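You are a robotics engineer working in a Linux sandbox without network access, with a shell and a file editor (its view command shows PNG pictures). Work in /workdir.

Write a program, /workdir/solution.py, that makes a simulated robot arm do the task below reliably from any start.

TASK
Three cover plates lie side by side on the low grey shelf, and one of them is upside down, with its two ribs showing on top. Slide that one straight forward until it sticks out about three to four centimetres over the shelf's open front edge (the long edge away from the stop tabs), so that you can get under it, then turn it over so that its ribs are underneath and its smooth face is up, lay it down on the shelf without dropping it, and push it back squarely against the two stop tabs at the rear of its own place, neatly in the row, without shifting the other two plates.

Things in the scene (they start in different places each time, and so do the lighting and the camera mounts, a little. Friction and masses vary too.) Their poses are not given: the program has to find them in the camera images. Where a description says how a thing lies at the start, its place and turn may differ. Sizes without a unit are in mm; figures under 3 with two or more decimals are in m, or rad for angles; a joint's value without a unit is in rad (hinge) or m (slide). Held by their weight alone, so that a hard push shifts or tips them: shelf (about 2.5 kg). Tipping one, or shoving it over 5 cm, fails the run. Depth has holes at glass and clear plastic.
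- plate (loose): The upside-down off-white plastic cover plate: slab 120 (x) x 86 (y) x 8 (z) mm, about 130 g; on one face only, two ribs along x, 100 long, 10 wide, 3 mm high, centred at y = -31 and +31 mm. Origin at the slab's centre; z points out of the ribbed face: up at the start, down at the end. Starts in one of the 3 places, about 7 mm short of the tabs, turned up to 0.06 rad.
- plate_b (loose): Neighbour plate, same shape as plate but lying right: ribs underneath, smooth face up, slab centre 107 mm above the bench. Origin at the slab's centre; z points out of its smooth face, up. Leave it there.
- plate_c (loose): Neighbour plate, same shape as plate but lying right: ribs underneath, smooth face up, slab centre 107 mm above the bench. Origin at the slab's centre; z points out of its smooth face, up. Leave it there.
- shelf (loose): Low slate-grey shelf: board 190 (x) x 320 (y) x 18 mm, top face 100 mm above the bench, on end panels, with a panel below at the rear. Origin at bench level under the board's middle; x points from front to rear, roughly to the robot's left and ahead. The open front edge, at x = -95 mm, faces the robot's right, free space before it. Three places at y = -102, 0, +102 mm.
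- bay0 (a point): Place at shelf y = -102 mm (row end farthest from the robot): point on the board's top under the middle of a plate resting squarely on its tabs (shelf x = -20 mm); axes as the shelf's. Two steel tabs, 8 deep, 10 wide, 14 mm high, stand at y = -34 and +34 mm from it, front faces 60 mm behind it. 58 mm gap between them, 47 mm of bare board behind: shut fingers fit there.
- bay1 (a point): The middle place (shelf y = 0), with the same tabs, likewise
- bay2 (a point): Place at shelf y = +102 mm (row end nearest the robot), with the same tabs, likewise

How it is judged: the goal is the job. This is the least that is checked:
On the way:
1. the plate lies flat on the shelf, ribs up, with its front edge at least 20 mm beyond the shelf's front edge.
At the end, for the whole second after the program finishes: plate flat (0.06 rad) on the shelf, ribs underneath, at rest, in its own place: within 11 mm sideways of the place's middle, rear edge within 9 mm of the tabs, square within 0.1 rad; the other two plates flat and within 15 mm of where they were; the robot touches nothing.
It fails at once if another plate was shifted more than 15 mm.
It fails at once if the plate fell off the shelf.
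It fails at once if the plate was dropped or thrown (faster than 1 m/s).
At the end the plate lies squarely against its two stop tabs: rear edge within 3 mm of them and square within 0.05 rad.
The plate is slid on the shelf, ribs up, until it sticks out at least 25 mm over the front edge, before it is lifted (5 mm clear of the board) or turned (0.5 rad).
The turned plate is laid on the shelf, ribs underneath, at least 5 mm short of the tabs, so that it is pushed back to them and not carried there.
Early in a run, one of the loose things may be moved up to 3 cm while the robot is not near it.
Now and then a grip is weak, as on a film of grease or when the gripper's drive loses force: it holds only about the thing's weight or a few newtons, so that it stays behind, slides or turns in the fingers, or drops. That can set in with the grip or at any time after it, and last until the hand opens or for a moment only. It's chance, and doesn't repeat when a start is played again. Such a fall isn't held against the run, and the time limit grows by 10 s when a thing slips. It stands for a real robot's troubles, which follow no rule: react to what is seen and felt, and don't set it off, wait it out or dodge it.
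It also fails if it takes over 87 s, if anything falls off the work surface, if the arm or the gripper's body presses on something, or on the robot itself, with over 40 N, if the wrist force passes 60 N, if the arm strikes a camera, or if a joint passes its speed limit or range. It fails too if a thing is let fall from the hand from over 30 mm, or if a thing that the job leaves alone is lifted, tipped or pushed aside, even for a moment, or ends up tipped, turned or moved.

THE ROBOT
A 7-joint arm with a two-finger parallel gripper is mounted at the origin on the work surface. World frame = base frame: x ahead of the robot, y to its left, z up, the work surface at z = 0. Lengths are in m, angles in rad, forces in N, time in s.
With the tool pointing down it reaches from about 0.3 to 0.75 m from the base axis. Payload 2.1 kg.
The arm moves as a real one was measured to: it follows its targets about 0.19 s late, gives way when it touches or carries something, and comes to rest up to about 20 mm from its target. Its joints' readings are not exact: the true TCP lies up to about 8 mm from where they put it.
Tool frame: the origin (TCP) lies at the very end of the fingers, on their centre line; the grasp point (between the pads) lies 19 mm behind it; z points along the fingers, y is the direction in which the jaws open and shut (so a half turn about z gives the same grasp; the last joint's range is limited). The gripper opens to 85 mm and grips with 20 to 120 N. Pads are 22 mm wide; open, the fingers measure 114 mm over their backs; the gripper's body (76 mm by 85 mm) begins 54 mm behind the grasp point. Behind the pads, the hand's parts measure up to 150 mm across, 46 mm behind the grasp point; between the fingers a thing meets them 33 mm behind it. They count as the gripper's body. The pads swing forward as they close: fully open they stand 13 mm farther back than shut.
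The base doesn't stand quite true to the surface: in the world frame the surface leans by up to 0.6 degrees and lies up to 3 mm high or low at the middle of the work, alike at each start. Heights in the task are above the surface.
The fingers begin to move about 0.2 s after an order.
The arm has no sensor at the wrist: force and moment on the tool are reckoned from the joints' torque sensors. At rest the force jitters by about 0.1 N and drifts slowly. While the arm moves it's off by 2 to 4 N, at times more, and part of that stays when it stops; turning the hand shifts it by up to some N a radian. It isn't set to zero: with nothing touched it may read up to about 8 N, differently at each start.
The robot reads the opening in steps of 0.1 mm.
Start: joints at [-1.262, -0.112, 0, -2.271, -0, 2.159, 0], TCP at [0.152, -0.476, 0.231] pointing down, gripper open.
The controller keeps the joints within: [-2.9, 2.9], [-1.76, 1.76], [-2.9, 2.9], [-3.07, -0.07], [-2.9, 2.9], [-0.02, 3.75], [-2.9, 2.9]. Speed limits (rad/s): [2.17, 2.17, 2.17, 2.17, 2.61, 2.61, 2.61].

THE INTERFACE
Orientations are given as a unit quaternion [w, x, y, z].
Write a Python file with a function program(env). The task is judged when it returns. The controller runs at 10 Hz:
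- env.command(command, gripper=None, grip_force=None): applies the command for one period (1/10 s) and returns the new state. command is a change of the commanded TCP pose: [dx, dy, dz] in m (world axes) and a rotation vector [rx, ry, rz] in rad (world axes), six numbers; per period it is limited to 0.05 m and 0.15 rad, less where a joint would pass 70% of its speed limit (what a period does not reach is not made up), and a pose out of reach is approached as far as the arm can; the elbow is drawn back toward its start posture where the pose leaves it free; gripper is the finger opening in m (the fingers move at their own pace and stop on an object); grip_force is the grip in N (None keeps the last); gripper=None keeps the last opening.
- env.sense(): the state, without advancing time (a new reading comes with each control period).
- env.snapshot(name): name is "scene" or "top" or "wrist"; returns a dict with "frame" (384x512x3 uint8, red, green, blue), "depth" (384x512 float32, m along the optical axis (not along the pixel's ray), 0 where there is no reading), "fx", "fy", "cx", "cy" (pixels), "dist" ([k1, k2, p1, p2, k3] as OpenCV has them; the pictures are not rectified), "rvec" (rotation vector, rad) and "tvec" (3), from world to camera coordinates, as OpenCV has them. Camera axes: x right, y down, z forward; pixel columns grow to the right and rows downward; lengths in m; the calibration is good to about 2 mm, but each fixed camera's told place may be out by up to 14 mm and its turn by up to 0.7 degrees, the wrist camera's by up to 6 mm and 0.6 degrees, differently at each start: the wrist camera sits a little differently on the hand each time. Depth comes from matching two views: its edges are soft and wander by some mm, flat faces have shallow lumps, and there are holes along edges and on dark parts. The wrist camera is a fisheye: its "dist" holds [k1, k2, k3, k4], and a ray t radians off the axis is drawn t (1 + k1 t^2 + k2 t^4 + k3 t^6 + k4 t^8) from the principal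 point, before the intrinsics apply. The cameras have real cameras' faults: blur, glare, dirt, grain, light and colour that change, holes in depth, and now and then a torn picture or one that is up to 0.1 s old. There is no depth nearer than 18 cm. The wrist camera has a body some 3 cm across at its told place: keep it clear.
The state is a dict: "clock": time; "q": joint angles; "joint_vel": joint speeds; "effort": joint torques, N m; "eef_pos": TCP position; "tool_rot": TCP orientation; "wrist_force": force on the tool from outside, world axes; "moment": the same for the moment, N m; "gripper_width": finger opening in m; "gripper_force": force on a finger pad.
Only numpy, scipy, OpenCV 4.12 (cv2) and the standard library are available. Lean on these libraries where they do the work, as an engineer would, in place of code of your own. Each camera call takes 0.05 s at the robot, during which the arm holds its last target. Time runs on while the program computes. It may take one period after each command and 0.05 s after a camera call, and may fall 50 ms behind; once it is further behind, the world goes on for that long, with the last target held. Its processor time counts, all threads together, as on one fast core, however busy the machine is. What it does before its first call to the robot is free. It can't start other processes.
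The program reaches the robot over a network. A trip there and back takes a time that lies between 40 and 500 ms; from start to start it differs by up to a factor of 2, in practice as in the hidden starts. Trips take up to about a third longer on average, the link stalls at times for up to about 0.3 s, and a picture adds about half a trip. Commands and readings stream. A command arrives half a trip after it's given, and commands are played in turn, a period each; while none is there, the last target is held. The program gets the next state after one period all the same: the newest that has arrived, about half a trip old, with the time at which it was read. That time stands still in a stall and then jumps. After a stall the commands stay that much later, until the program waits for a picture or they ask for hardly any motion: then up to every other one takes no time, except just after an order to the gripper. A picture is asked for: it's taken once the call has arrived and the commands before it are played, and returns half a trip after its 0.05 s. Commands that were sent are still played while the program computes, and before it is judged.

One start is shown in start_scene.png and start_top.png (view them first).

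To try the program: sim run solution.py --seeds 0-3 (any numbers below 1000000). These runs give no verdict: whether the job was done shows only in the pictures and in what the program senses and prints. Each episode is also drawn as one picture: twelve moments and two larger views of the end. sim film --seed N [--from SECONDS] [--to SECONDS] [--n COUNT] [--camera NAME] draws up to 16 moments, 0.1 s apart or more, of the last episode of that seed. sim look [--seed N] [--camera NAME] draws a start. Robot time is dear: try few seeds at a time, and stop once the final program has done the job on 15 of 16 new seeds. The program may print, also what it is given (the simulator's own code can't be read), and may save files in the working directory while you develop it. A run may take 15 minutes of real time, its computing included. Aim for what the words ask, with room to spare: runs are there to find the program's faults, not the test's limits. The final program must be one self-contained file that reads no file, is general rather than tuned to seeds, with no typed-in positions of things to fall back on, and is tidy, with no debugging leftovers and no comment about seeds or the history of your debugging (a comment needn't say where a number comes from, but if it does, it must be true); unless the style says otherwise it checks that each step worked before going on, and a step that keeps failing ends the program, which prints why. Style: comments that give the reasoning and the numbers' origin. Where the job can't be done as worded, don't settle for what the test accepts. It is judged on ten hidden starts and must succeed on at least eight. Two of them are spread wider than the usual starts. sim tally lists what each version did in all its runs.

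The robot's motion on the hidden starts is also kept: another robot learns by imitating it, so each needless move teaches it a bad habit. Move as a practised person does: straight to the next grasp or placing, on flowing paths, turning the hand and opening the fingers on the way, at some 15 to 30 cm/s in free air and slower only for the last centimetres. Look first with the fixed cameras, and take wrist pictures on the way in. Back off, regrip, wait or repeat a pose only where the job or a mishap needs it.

View /workdir/start_scene.png

View /workdir/start_top.png

```bash
cd /workdir; ls -la; sim --help; sim run --help; sim look --help; sim film --help; python3 -V; nproc
```

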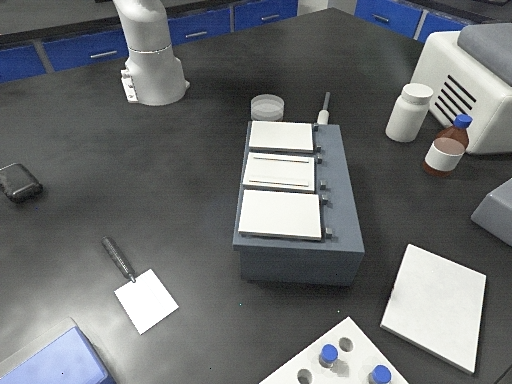

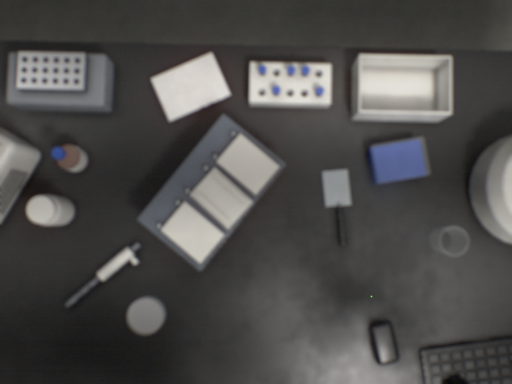

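```text
total 532
drwxr-xr-x  3 agent agent   4096 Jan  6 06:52 .
drwxr-xr-x 23 root  root    4096 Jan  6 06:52 ..
drwxr-xr-x  2 agent agent   4096 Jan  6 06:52 pics
-rw-r--r--  1 agent agent 326301 Jan  1  1970 start_scene.png
-rw-r--r--  1 agent agent 201030 Jan  1  1970 start_top.png
usage: sim [-h] {run,look,film,tally} ...

positional arguments:
  {run,look,film,tally}

options:
  -h, --help            show this help message and exit
usage: sim run [-h] [--seeds SEEDS] [--film] program

positional arguments:
  program

options:
  -h, --help     show this help message and exit
  --seeds SEEDS
  --film
usage: sim look [-h] [--seed SEED] [--camera CAMERA]

options:
  -h, --help       show this help message and exit
  --seed SEED
  --camera CAMERA
usage: sim film [-h] [--seed SEED] [--from START] [--to STOP] [--n N]
                [--camera CAMERA]

options:
  -h, --help       show this help message and exit
  --seed SEED
  --from START
  --to STOP
  --n N
  --camera CAMERA
Python 3.13.15
4
```

```bash
cd /workdir; ls pics; for s in 1 2 3; do for c in scene top wrist; do sim look --seed $s --camera $c; done; done; ls pics; sim tally; python3 -c "import scipy, cv2, numpy; print(scipy.__version__, numpy.__version__)"; pip list 2>/dev/null
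```

```text
picture: /workdir/pics/look_1.png
picture: /workdir/pics/look_2.png
picture: /workdir/pics/look_3.png
picture: /workdir/pics/look_4.png
picture: /workdir/pics/look_5.png
picture: /workdir/pics/look_6.png
picture: /workdir/pics/look_7.png
picture: /workdir/pics/look_8.png
picture: /workdir/pics/look_9.png
look_1.png
look_2.png
look_3.png
look_4.png
look_5.png
look_6.png
look_7.png
look_8.png
look_9.png
no runs yet
1.16.1 2.3.5
```

```bash
cd /workdir; python3 -c "
import cv2,numpy as np
im=[cv2.imread(f'pics/look_{i}.png') for i in range(1,10)]
print(im[0].shape)
cv2.imwrite('m.png',np.vstack([np.hstack(im[i*3:i*3+3]) for i in range(3)]))"
```

View /workdir/m.png

```text
(384, 512, 3)
```

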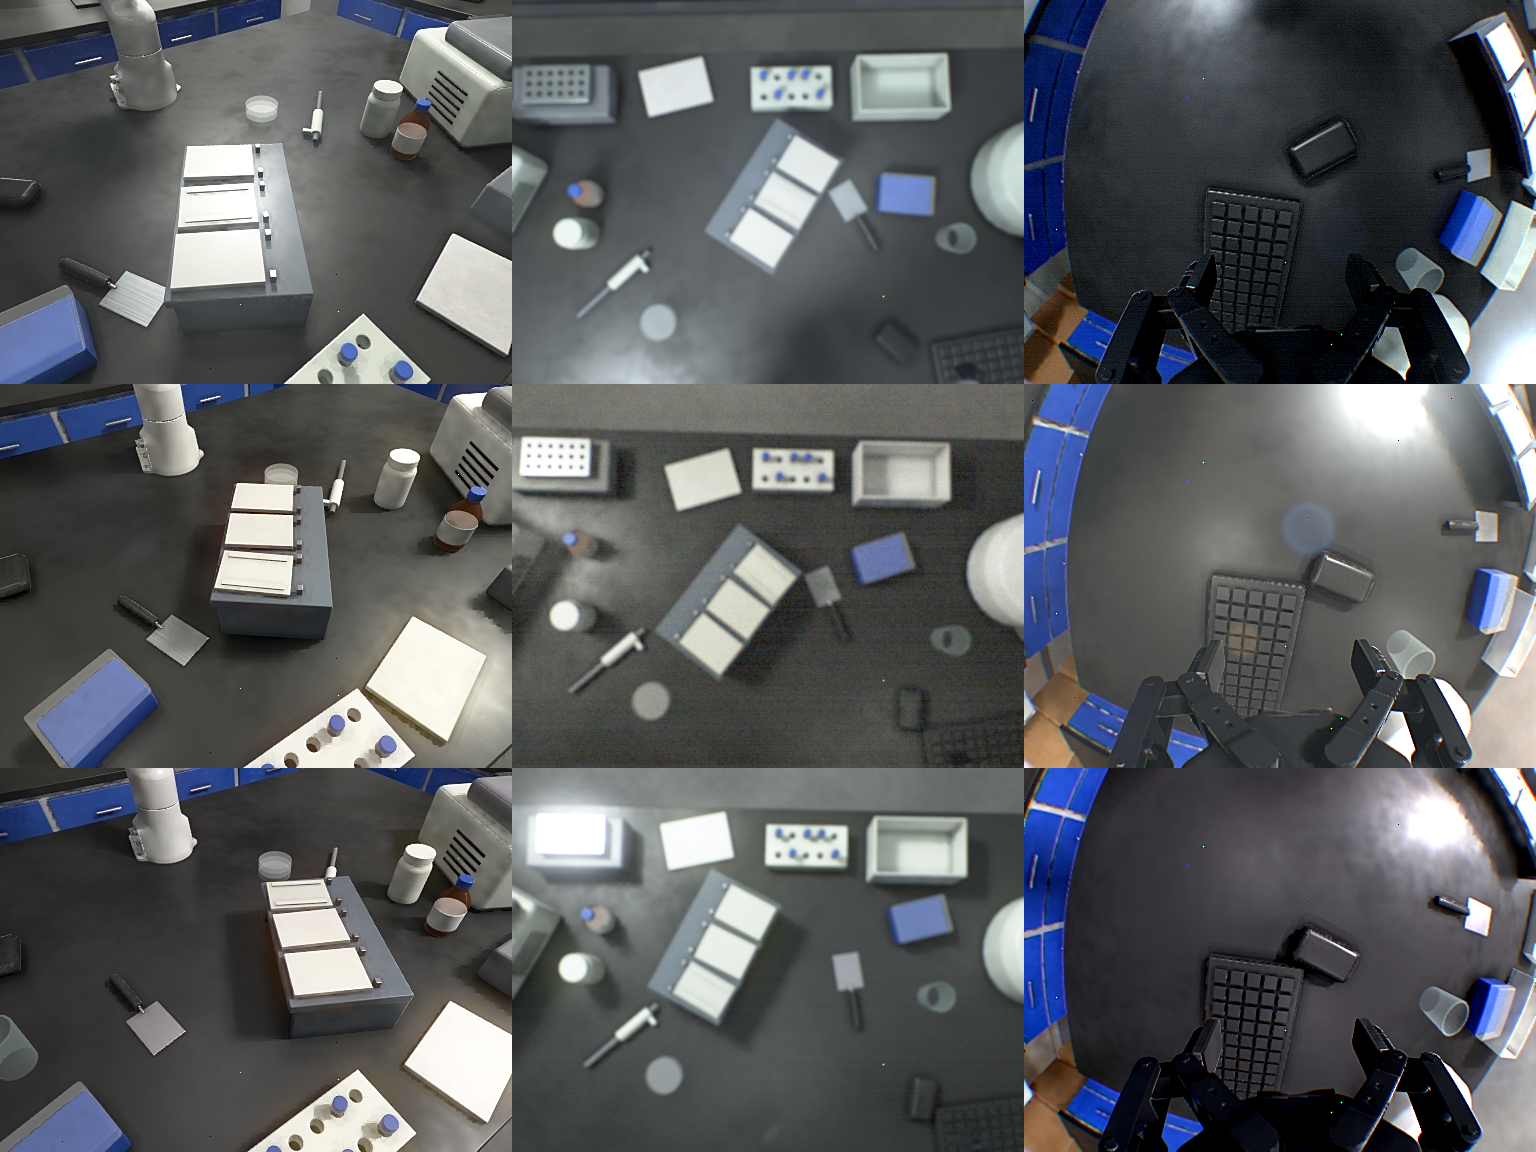

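```bash
cd /workdir; mkdir -p dev data; cat > dev/grab.py <<'E'
import pickle, numpy as np, time
def program(env):
    s=env.sense(); out={'s':s}
    for n in ('scene','top','wrist'):
        out[n]=env.snapshot(n); print(n, env.sense()['clock'])
    print(s)
    pickle.dump(out,open('/workdir/data/g_%d.pkl'%int(time.time()*1000),'wb'))
E
time sim run dev/grab.py --seeds 0-5; ls data pics
```

```text
seed 0: ran (1.93 s)
  peaks (forces smoothed over 0.04 s; joint_speed as a share of its limit): {'wrist_N': 0.1, 'joint_speed': 0.0}
  printed:
    scene 0.15
    top 0.3583
    wrist 0.575
    {'clock': 0.0, 'q': array([-1.26201916e+00, -1.06611189e-01,  3.70830958e-05, -2.27075086e+00,
           -2.01009497e-07,  2.15928486e+00,  3.64918067e-05]), 'joint_vel': array([-0.00105012, -0.00046317, -0.00113784, -0.00053454,  0.00040995,
            0.00185912,  0.00034906]), 'effort': array([ -0.74415292, -27.84595083,  -0.80251755,  23.93770213,
             0.39449739,   2.91830405,   0.03581254]), 'eef_pos': array([ 0.1518236 , -0.47590715,  0.22885126]), 'tool_rot': array([-0.00143034,  0.80743007, -0.58995829, -0.00196123]), 'wrist_force': array([ 1.31467304,  1.07242381, -1.70353394]), 'moment': array([ 0.17250489, -0.13712775,  0.04633561]), 'gripper_force': 0.0, 'gripper_width': 0.085344}
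seed 1: ran (1.97 s)
  peaks (forces smoothed over 0.04 s; joint_speed as a share of its limit): {'wrist_N': 0.1, 'joint_speed': 0.0}
  printed:
    scene 0.1583
    top 0.375
    wrist 0.6083
    {'clock': 0.0, 'q': array([-1.26199572e+00, -1.06589712e-01,  4.40107240e-06, -2.27077419e+00,
            6.41905629e-06,  2.15934684e+00, -9.82894639e-06]), 'joint_vel': array([-0.00090751, -0.00010099,  0.00072279,  0.00030914,  0.00053237,
            0.00111886,  0.00062846]), 'effort': array([  0.54790108, -27.24176024,   0.48645058,  22.62696265,
             0.63224552,   2.40915423,  -0.03637712]), 'eef_pos': array([ 0.15182237, -0.475913  ,  0.22883538]), 'tool_rot': array([-0.00142895,  0.80743999, -0.58994475, -0.00195161]), 'wrist_force': array([-0.24210652, -2.05932438, -0.46725725]), 'moment': array([-0.01569321,  0.00231737, -0.02099438]), 'gripper_force': 0.0, 'gripper_width': 0.085344}
seed 2: ran (2.08 s)
  peaks (forces smoothed over 0.04 s; joint_speed as a share of its limit): {'wrist_N': 0.1, 'joint_speed': 0.0}
  printed:
    scene 0.25
    top 0.4583
    wrist 0.7167
    {'clock': 0.0, 'q': array([-1.26196418e+00, -1.06588910e-01,  1.94734394e-05, -2.27075305e+00,
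           -1.90775316e-05,  2.15936564e+00,  5.78899918e-06]), 'joint_vel': array([ 0.00053305,  0.00028812,  0.00025427, -0.00124551,  0.00041198,
            0.00062125,  0.000327  ]), 'effort': array([  0.14344991, -27.75623255,   0.06726464,  23.67861664,
             0.47353803,   2.72491605,  -0.04178028]), 'eef_pos': array([ 0.1518442 , -0.47592097,  0.22884615]), 'tool_rot': array([-0.00140815,  0.80745334, -0.58992656, -0.00194257]), 'wrist_force': array([-0.11129736,  0.06782769, -1.73788739]), 'moment': array([ 0.02584366, -0.13313788, -0.00844868]), 'gripper_force': 0.0, 'gripper_width': 0.085344}
seed 3: ran (1.95 s)
  peaks (forces smoothed over 0.04 s; joint_speed as a share of its limit): {'wrist_N': 0.1, 'joint_speed': 0.0}
  printed:
    scene 0.1583
    top 0.3917
    wrist 0.5917
    {'clock': 0.0, 'q': array([-1.26198691e+00, -1.06593127e-01, -3.93317984e-06, -2.27075571e+00,
            3.79599192e-05,  2.15933449e+00,  1.31786838e-05]), 'joint_vel': array([ 2.39896535e-05,  4.80594862e-04, -5.22623379e-04, -1.01844737e-03,
           -6.05053542e-05, -2.14787359e-04,  1.99821102e-04]), 'effort': array([ -0.4170114 , -26.13461469,  -0.51675188,  22.29790804,
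             0.52325908,   2.48067083,   0.02642328]), 'eef_pos': array([ 0.15182971, -0.47591568,  0.22884435]), 'tool_rot': array([-0.00143704,  0.80742819, -0.58996092, -0.00193978]), 'wrist_force': array([0.82145354, 0.68372999, 1.41864105]), 'moment': array([-0.01348058, -0.06178338,  0.03280385]), 'gripper_force': 0.0, 'gripper_width': 0.085344}
seed 4: ran (1.97 s)
  peaks (forces smoothed over 0.04 s; joint_speed as a share of its limit): {'wrist_N': 0.1, 'joint_speed': 0.0}
  printed:
    scene 0.175
    top 0.4
    wrist 0.5917
    {'clock': 0.0, 'q': array([-1.26199020e+00, -1.06588726e-01,  1.28558289e-05, -2.27073692e+00,
            1.13075621e-05,  2.15933290e+00, -3.76763326e-05]), 'joint_vel': array([-0.00035685, -0.00049235, -0.00077789, -0.00030453,  0.00031353,
            0.00018324,  0.00019729]), 'effort': array([  1.43261896, -27.15322017,   1.30539854,  23.10349479,
             1.13767057,   2.63473388,   0.10293562]), 'eef_pos': array([ 0.15183339, -0.47592198,  0.22885049]), 'tool_rot': array([-0.00142365,  0.80745153, -0.589929  , -0.00194165]), 'wrist_force': array([-2.82356054, -0.86113955, -0.49484016]), 'moment': array([-0.14427621,  0.40379677,  0.15145947]), 'gripper_force': 0.0, 'gripper_width': 0.085344}
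seed 5: ran (2.07 s)
  peaks (forces smoothed over 0.04 s; joint_speed as a share of its limit): {'wrist_N': 0.1, 'joint_speed': 0.0}
  printed:
    scene 0.1167
    top 0.5083
    wrist 0.7083
    {'clock': 0.0, 'q': array([-1.26198514e+00, -1.06613575e-01,  6.76225358e-06, -2.27079145e+00,
            1.57593906e-05,  2.15930345e+00, -4.47742352e-05]), 'joint_vel': array([-5.53224541e-04, -9.23750563e-04, -3.36052433e-05, -5.49737915e-04,
            3.69366483e-04, -8.51400572e-04, -3.68136710e-04]), 'effort': array([  0.51412818, -26.88776189,   0.40262048,  22.50772961,
             0.78462931,   2.19991919,  -0.08143299]), 'eef_pos': array([ 0.15182495, -0.47589426,  0.22883576]), 'tool_rot': array([-0.00144285,  0.80745254, -0.58992749, -0.00196423]), 'wrist_force': array([-0.35960134, -1.0412532 , -0.42235582]), 'moment': array([-0.38490228,  0.16438003, -0.07279735]), 'gripper_force': 0.0, 'gripper_width': 0.085344}
6 run
data:
g_1799218406609.pkl
g_1799218406619.pkl
g_1799218406745.pkl
g_1799218407291.pkl
g_1799218410499.pkl
g_1799218410542.pkl

pics:
look_1.png
look_2.png
look_3.png
look_4.png
look_5.png
look_6.png
look_7.png
look_8.png
look_9.png

real	0m7.755s
user	0m0.031s
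sys	0m0.000s
```

```bash
cd /workdir; cat > dev/kin.py <<'E'
import numpy as np
from scipy.spatial.transform import Rotation as Rot
DH=[(0,.333,0),(0,0,-np.pi/2),(0,.316,np.pi/2),(.0825,0,np.pi/2),(-.0825,.384,-np.pi/2),(0,0,np.pi/2),(.088,0,np.pi/2)]
def frames(q):
    T=np.eye(4);o=[]
    for (a,d,al),t in zip(DH,q):
        ca,sa,c,s=np.cos(al),np.sin(al),np.cos(t),np.sin(t)
        T=T@np.array([[c,-s,0,a],[s*ca,c*ca,-sa,-d*sa],[s*sa,c*sa,ca,d*ca],[0,0,0,1]]);o.append(T)
    return o
def quat(q): return Rot.from_quat([q[1],q[2],q[3],q[0]]).as_matrix()
E
cat > dev/a.py <<'E'
import pickle,glob,numpy as np,cv2
from kin import *
np.set_printoptions(precision=4,suppress=True)
rows=[]
for f in sorted(glob.glob('../data/g_*')):
    d=pickle.load(open(f,'rb'));s=d['s']
    T=np.eye(4);T[:3,:3]=quat(s['tool_rot']);T[:3,3]=s['eef_pos']
    if not rows: print(np.linalg.inv(frames(s['q'])[-1])@T)
    r=[]
    for n in('scene','top','wrist'):
        c=d[n];R=cv2.Rodrigues(np.array(c['rvec']))[0];p=-R.T@np.array(c['tvec'])
        print(n,[round(c[k],1) for k in('fx','fy','cx','cy')],np.array(c['dist']),p,R[2])
        if n=='wrist':
            print('  in tool',T[:3,:3].T@(p-T[:3,3]),(R@T[:3,:3]).ravel())
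            if not rows: print(c.keys())
            continue
        v,u=np.mgrid[:384,:512]
        xy=cv2.undistortPoints(np.stack([u,v],-1).reshape(-1,1,2).astype(float),np.array([[c['fx'],0,c['cx']],[0,c['fy'],c['cy']],[0,0,1]]),np.array(c['dist'])).reshape(384,512,2)
        P=(np.dstack([xy,np.ones((384,512))])*c['depth'][...,None])@R+p
        h=cv2.applyColorMap(np.clip((P[...,2]+.02)/.16*255,0,255).astype(np.uint8),cv2.COLORMAP_TURBO);h[c['depth']==0]=0
        r+=[c['frame'][...,::-1],h]
    rows.append(np.hstack(r))
cv2.imwrite('../m.png',np.vstack(rows[:4]))
E
cd dev; python3 a.py
```

View /workdir/m.png

```text
[[ 1.      0.     -0.     -0.    ]
 [-0.      1.     -0.     -0.    ]
 [ 0.      0.      1.      0.2804]
 [ 0.      0.      0.      1.    ]]
scene [330.7, 330.7, 251.7, 197.9] [0.05 0.   0.   0.   0.  ] [ 0.8789 -0.3057  0.4778] [-0.5586  0.4263 -0.7115]
top [489.4, 489.2, 252.9, 194.6] [0. 0. 0. 0. 0.] [ 0.4679 -0.0674  1.2449] [ 0.0801  0.0051 -0.9968]
wrist [239.6, 239.7, 252.1, 205.0] [-0.0226  0.0016 -0.002  -0.    ] [ 0.1214 -0.401   0.3706] [ 0.0954 -0.3008 -0.9489]
  in tool [-0.0813  0.0062 -0.1413] [ 0.0007 -1.      0.0003  0.9474  0.0006 -0.3202  0.3202  0.0005  0.9474]
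dict_keys(['frame', 'depth', 'fx', 'fy', 'cx', 'cy', 'dist', 'rvec', 'tvec'])
scene [330.7, 330.7, 251.7, 197.9] [0.05 0.   0.   0.   0.  ] [ 0.8909 -0.2854  0.5019] [-0.5557  0.3583 -0.7503]
top [489.4, 489.2, 252.9, 194.6] [0. 0. 0. 0. 0.] [ 0.4994 -0.0703  1.2576] [ 0.0461  0.006  -0.9989]
wrist [239.6, 239.7, 252.1, 205.0] [-0.0226  0.0016 -0.002  -0.    ] [ 0.1214 -0.401   0.3706] [ 0.0954 -0.3008 -0.9489]
  in tool [-0.0813  0.0062 -0.1413] [ 0.0006 -1.      0.0003  0.9474  0.0005 -0.3202  0.3202  0.0005  0.9474]
scene [330.7, 330.7, 251.7, 197.9] [0.05 0.   0.   0.   0.  ] [ 0.8885 -0.2704  0.4992] [-0.565   0.3386 -0.7524]
top [489.4, 489.2, 252.9, 194.6] [0. 0. 0. 0. 0.] [ 0.4863 -0.0548  1.2607] [ 0.0791 -0.0226 -0.9966]
wrist [239.6, 239.7, 252.1, 205.0] [-0.0226  0.0016 -0.002  -0.    ] [ 0.1214 -0.401   0.3706] [ 0.0954 -0.3008 -0.9489]
  in tool [-0.0813  0.0062 -0.1413] [ 0.0007 -1.      0.0003  0.9474  0.0006 -0.3201  0.3201  0.0005  0.9474]
scene [330.7, 330.7, 251.7, 197.9] [0.05 0.   0.   0.   0.  ] [ 0.8725 -0.2844  0.5223] [-0.5439  0.3681 -0.7541]
top [489.4, 489.2, 252.9, 194.6] [0. 0. 0. 0. 0.] [ 0.4962 -0.0807  1.2294] [ 0.0706 -0.0021 -0.9975]
wrist [239.6, 239.7, 252.1, 205.0] [-0.0226  0.0016 -0.002  -0.    ] [ 0.1214 -0.401   0.3706] [ 0.0954 -0.3008 -0.9489]
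  in tool [-0.0813  0.0062 -0.1413] [ 0.0006 -1.      0.0003  0.9474  0.0005 -0.3202  0.3202  0.0005  0.9474]
scene [330.7, 330.7, 251.7, 197.9] [0.05 0.   0.   0.   0.  ] [ 0.8868 -0.2629  0.5089] [-0.5942  0.364  -0.7172]
top [489.4, 489.2, 252.9, 194.6] [0. 0. 0. 0. 0.] [ 0.4721 -0.0809  1.2425] [ 0.0853  0.0193 -0.9962]
wrist [239.6, 239.7, 252.1, 205.0] [-0.0226  0.0016 -0.002  -0.    ] [ 0.1214 -0.401   0.3706] [ 0.0954 -0.3008 -0.9489]
  in tool [-0.0813  0.0062 -0.1413] [ 0.0007 -1.      0.0003  0.9474  0.0006 -0.3202  0.3202  0.0005  0.9474]
scene [330.7, 330.7, 251.7, 197.9] [0.05 0.   0.   0.   0.  ] [ 0.8827 -0.2923  0.5063] [-0.5444  0.3876 -0.7439]
top [489.4, 489.2, 252.9, 194.6] [0. 0. 0. 0. 0.] [ 0.4838 -0.0588  1.2335] [ 0.0667 -0.0185 -0.9976]
wrist [239.6, 239.7, 252.1, 205.0] [-0.0226  0.0016 -0.002  -0.    ] [ 0.1214 -0.401   0.3706] [ 0.0954 -0.3008 -0.9489]
  in tool [-0.0813  0.0062 -0.1413] [ 0.0007 -1.      0.0003  0.9473  0.0006 -0.3202  0.3202  0.0005  0.9473]
```

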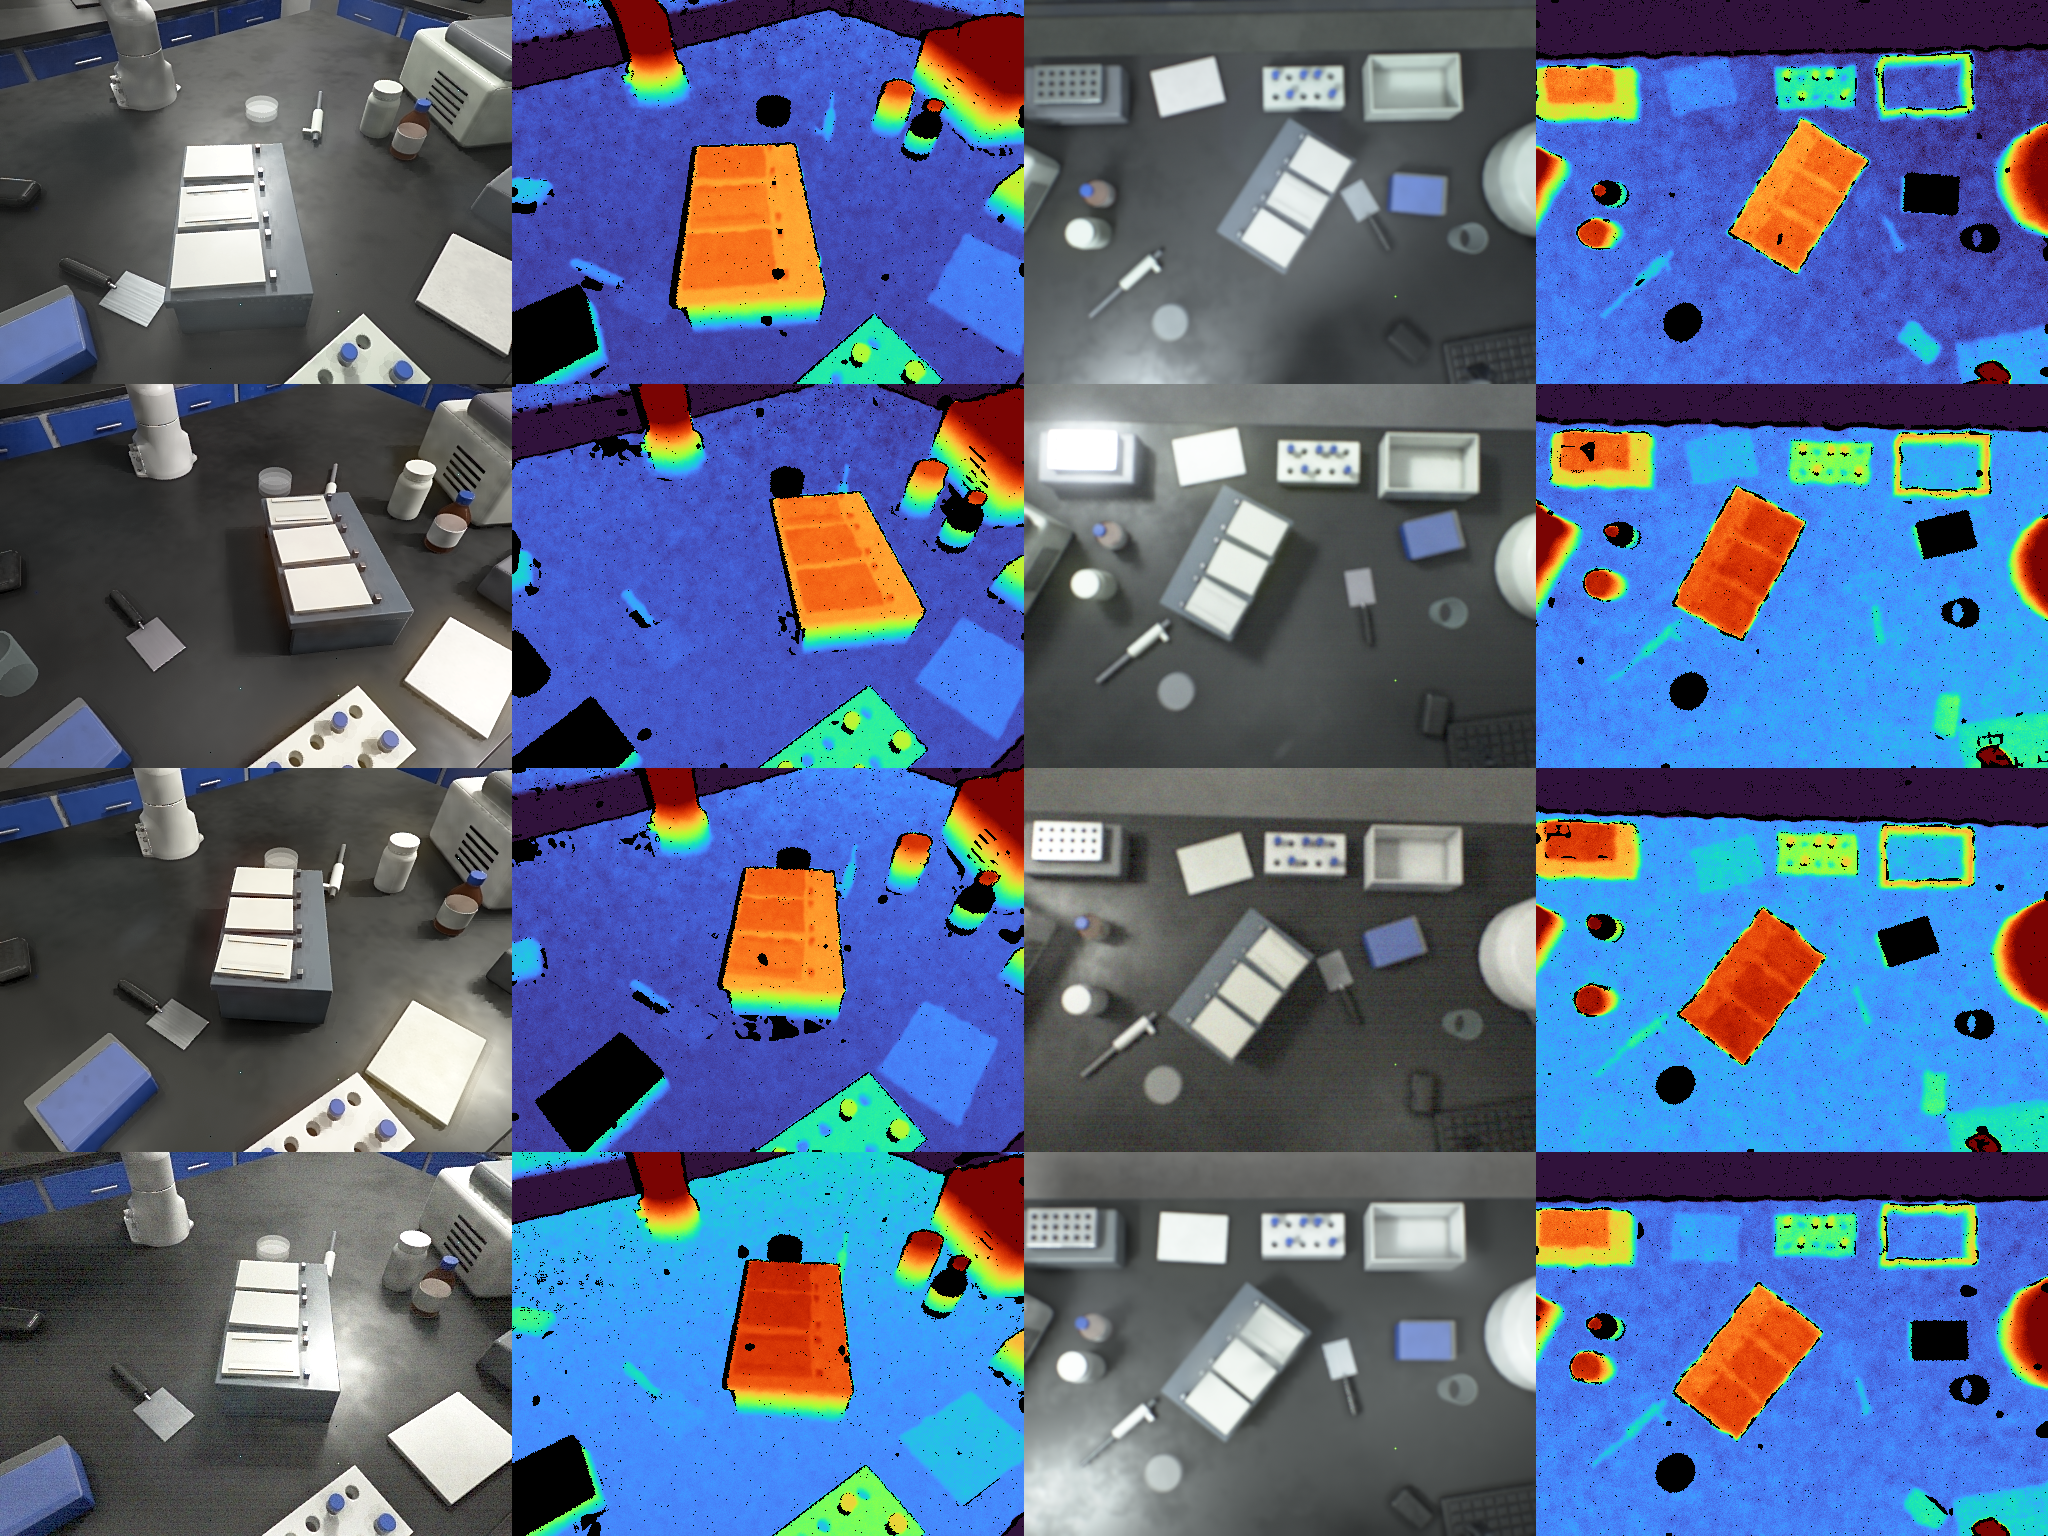

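```bash
cd /workdir/dev; cat > b.py <<'E'
import pickle,glob,numpy as np,cv2
from kin import *
np.set_printoptions(precision=3,suppress=True,linewidth=200)
for f in sorted(glob.glob('../data/g_*')):
    d=pickle.load(open(f,'rb'))
    for n in('scene','top'):
        c=d[n];R=cv2.Rodrigues(np.array(c['rvec']))[0];p=-R.T@np.array(c['tvec'])
        v,u=np.mgrid[:384,:512]
        xy=cv2.undistortPoints(np.stack([u,v],-1).reshape(-1,1,2).astype(float),np.array([[c['fx'],0,c['cx']],[0,c['fy'],c['cy']],[0,0,1]]),np.array(c['dist'])).reshape(384,512,2)
        P=(np.dstack([xy,np.ones((384,512))])*c['depth'][...,None])@R+p
        m=((P[...,2]>.075)&(P[...,2]<.14)&(c['depth']>0)).astype(np.uint8)
        k,l,st,_=cv2.connectedComponentsWithStats(m);i=1+st[1:,4].argmax()
        print(n,np.array(np.hstack(cv2.minAreaRect(P[l==i][:,:2].astype(np.float32)))))
Q0=np.array([-1.262,-.112,0,-2.271,0,2.159,0])
def fk(q):
    F=frames(q);T=F[-1].copy();T[:3,3]+=T[:3,2]*.2804
    J=np.array([np.r_[np.cross(f[:3,2],T[:3,3]-f[:3,3]),f[:3,2]] for f in F]).T
    return T,J,F
def go(q,p,R,n=30,gain=.1):
    T,_,_=fk(q);p0=T[:3,3].copy();R0=T[:3,:3].copy();rv=Rot.from_matrix(R@R0.T).as_rotvec()
    for i in range(1,n+1):
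        pp=p0+(p-p0)*i/n;RR=Rot.from_rotvec(rv*i/n).as_matrix()@R0
        for k in range(4):
            T,J,F=fk(q);e=np.r_[pp-T[:3,3],Rot.from_matrix(RR@T[:3,:3].T).as_rotvec()]
            Ji=np.linalg.pinv(J);q=q+Ji@e+(gain*(np.eye(7)-Ji@J)@(Q0-q) if k==0 else 0)
    return q
def tool(z,x): z=np.array(z,float);x=np.array(x,float);return np.c_[x,np.cross(z,x),z]
for cx,cy,yaw in[(.55,.03,55),(.5,0,40),(.5,0,70),(.6,.1,40),(.6,.1,70)]:
  a=np.radians(yaw);S=Rot.from_rotvec([0,0,a]).as_matrix();c=np.array([cx,cy,0])
  for by in(-.102,.102):
    print(cx,cy,yaw,by)
    for nm,x0,x1 in(('x=-y',[0,-1,0],[0,-1,0]),):
      q=go(Q0,c+S@[.04,by,.11],S@tool([0,0,-1],x0));print(' down',q)
      q=go(q,c+S@[-.11,by,.104],S@tool([1,0,0],x1));F=frames(q);print(' horiz',q,F[3][:3,3],F[5][:3,3])
      q=go(q,c+S@[-.11,by,.155],S@tool([1,0,0],[0,0,-1]));print(' camup',q)
      q=go(q,c+S@[-.11,by,.107],S@tool([1,0,0],[0,1,0]));print(' flipped',q,frames(q)[5][:3,3])
E
python3 b.py
```

```text
scene [ 0.566 -0.099  0.196  0.343 56.638]
top [ 0.56  -0.084  0.192  0.323 55.26 ]
scene [ 0.579  0.076  0.202  0.346 63.437]
top [ 0.591  0.058  0.195  0.326 63.357]
scene [ 0.5    0.016  0.194  0.347 53.894]
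top [ 0.527  0.003  0.195  0.336 52.849]
scene [ 0.515  0.024  0.199  0.375 51.697]
top [ 0.546  0.015  0.193  0.327 50.401]
scene [ 0.561 -0.007  0.2    0.361 61.05 ]
top [ 0.575 -0.015  0.189  0.319 60.182]
scene [ 0.539 -0.005  0.195  0.361 52.836]
top [ 0.55  -0.012  0.191  0.321 51.848]
0.55 0.03 55 -0.102
 down [-0.391  0.534  0.449 -1.772 -0.286  2.242  0.794]
 horiz [-1.502  1.047  0.847 -2.024  0.944  2.08  -0.999] [ 0.082 -0.296  0.444] [ 0.371 -0.321  0.178]
 camup [-1.239  0.726  0.571 -2.061  1.243  1.816  0.514]
 flipped [-1.12   0.813  0.44  -1.997  1.265  1.781  2.016] [ 0.379 -0.327  0.186]
0.55 0.03 55 0.102
 down [-0.579  0.142  0.817 -2.371 -0.165  2.462  0.972]
 horiz [-1.113  0.529  0.32  -2.585  1.337  1.715 -1.486] [ 0.124 -0.192  0.566] [ 0.236 -0.227  0.192]
 camup [-1.211  0.348  0.424 -2.665  1.351  1.676  0.182]
 flipped [-1.155  0.525  0.358 -2.591  1.328  1.73   1.664] [ 0.236 -0.227  0.195]
0.5 0 40 -0.102
 down [-0.538  0.372  0.47  -2.021 -0.232  2.342  0.94 ]
 horiz [-1.353  0.655  0.449 -2.345  1.402  1.809 -1.344] [ 0.089 -0.238  0.538] [ 0.254 -0.314  0.19 ]
 camup [-1.326  0.483  0.432 -2.414  1.452  1.74   0.3  ]
 flipped [-1.283  0.628  0.382 -2.348  1.43   1.766  1.797] [ 0.254 -0.314  0.193]
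0.5 0 40 0.102
 down [-0.677  0.043  0.893 -2.466 -0.055  2.492  1.132]
 horiz [-1.112  0.451  0.178 -2.852  1.504  1.659 -1.721] [ 0.106 -0.183  0.582] [ 0.144 -0.183  0.191]
 camup [-1.244  0.201  0.318 -2.96   1.512  1.634 -0.006]
 flipped [-1.264  0.453  0.308 -2.86   1.479  1.719  1.432] [ 0.143 -0.182  0.194]
0.5 0 70 -0.102
 down [-0.487  0.414  0.52  -1.975 -0.276  2.319  0.536]
 horiz [-1.325  1.078  0.692 -1.729  0.764  1.742 -0.856] [ 0.126 -0.286  0.427] [ 0.408 -0.382  0.17 ]
 camup [-1.169  0.862  0.501 -1.775  0.974  1.596  0.669]
 flipped [-1.036  0.935  0.348 -1.705  1.026  1.55   2.164] [ 0.416 -0.385  0.18 ]
0.5 0 70 0.102
 down [-0.554 -0.149  0.746 -2.634  0.173  2.517  0.395]
 horiz [-1.233  0.63   0.309 -2.328  0.918  1.591 -1.299] [ 0.106 -0.227  0.542] [ 0.248 -0.324  0.189]
 camup [-1.262  0.479  0.339 -2.39   0.946  1.524  0.329]
 flipped [-1.108  0.604  0.191 -2.326  0.962  1.534  1.813] [ 0.251 -0.325  0.192]
0.6 0.1 40 -0.102
 down [-0.255  0.65   0.397 -1.569 -0.286  2.161  1.103]
 horiz [-1.977  1.848  1.109 -2.423 -0.105  2.959 -0.429] [-0.048 -0.299  0.211] [ 0.315 -0.168  0.141]
 camup [-1.837  1.404  1.285 -2.404  1.046  2.799  0.404]
 flipped [-1.233  0.759  0.674 -2.296  1.653  2.036  1.722] [ 0.358 -0.219  0.194]
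0.6 0.1 40 0.102
 down [-0.281  0.424  0.661 -2.006 -0.351  2.317  1.452]
 horiz [-2.122  1.89   0.536 -2.741 -1.302  3.265  0.24 ] [-0.11  -0.259  0.166] [ 0.18  -0.007  0.083]
 camup [-2.142  1.838  0.924 -2.988  0.091  3.389  0.79 ]
 flipped [-2.173  1.917  0.993 -2.817  0.949  3.3    1.546] [ 0.237 -0.074  0.195]
0.6 0.1 70 -0.102
 down [-0.195  0.724  0.442 -1.461 -0.336  2.109  0.672]
 horiz [-1.178  1.234  0.86  -1.643  0.753  1.985 -0.771] [ 0.179 -0.268  0.387] [ 0.503 -0.28   0.165]
 camup [-1.002  0.96   0.622 -1.685  1.062  1.808  0.726]
 flipped [-0.887  1.023  0.482 -1.613  1.118  1.752  2.229] [ 0.512 -0.283  0.177]
0.6 0.1 70 0.102
 down [-0.431  0.277  0.759 -2.219 -0.282  2.402  0.868]
 horiz [-1.174  0.723  0.585 -2.32   1.127  1.843 -1.252] [ 0.143 -0.223  0.524] [ 0.345 -0.223  0.188]
 camup [-1.133  0.538  0.557 -2.381  1.207  1.737  0.363]
 flipped [-1.005  0.656  0.425 -2.315  1.207  1.74   1.857] [ 0.347 -0.223  0.191]
```

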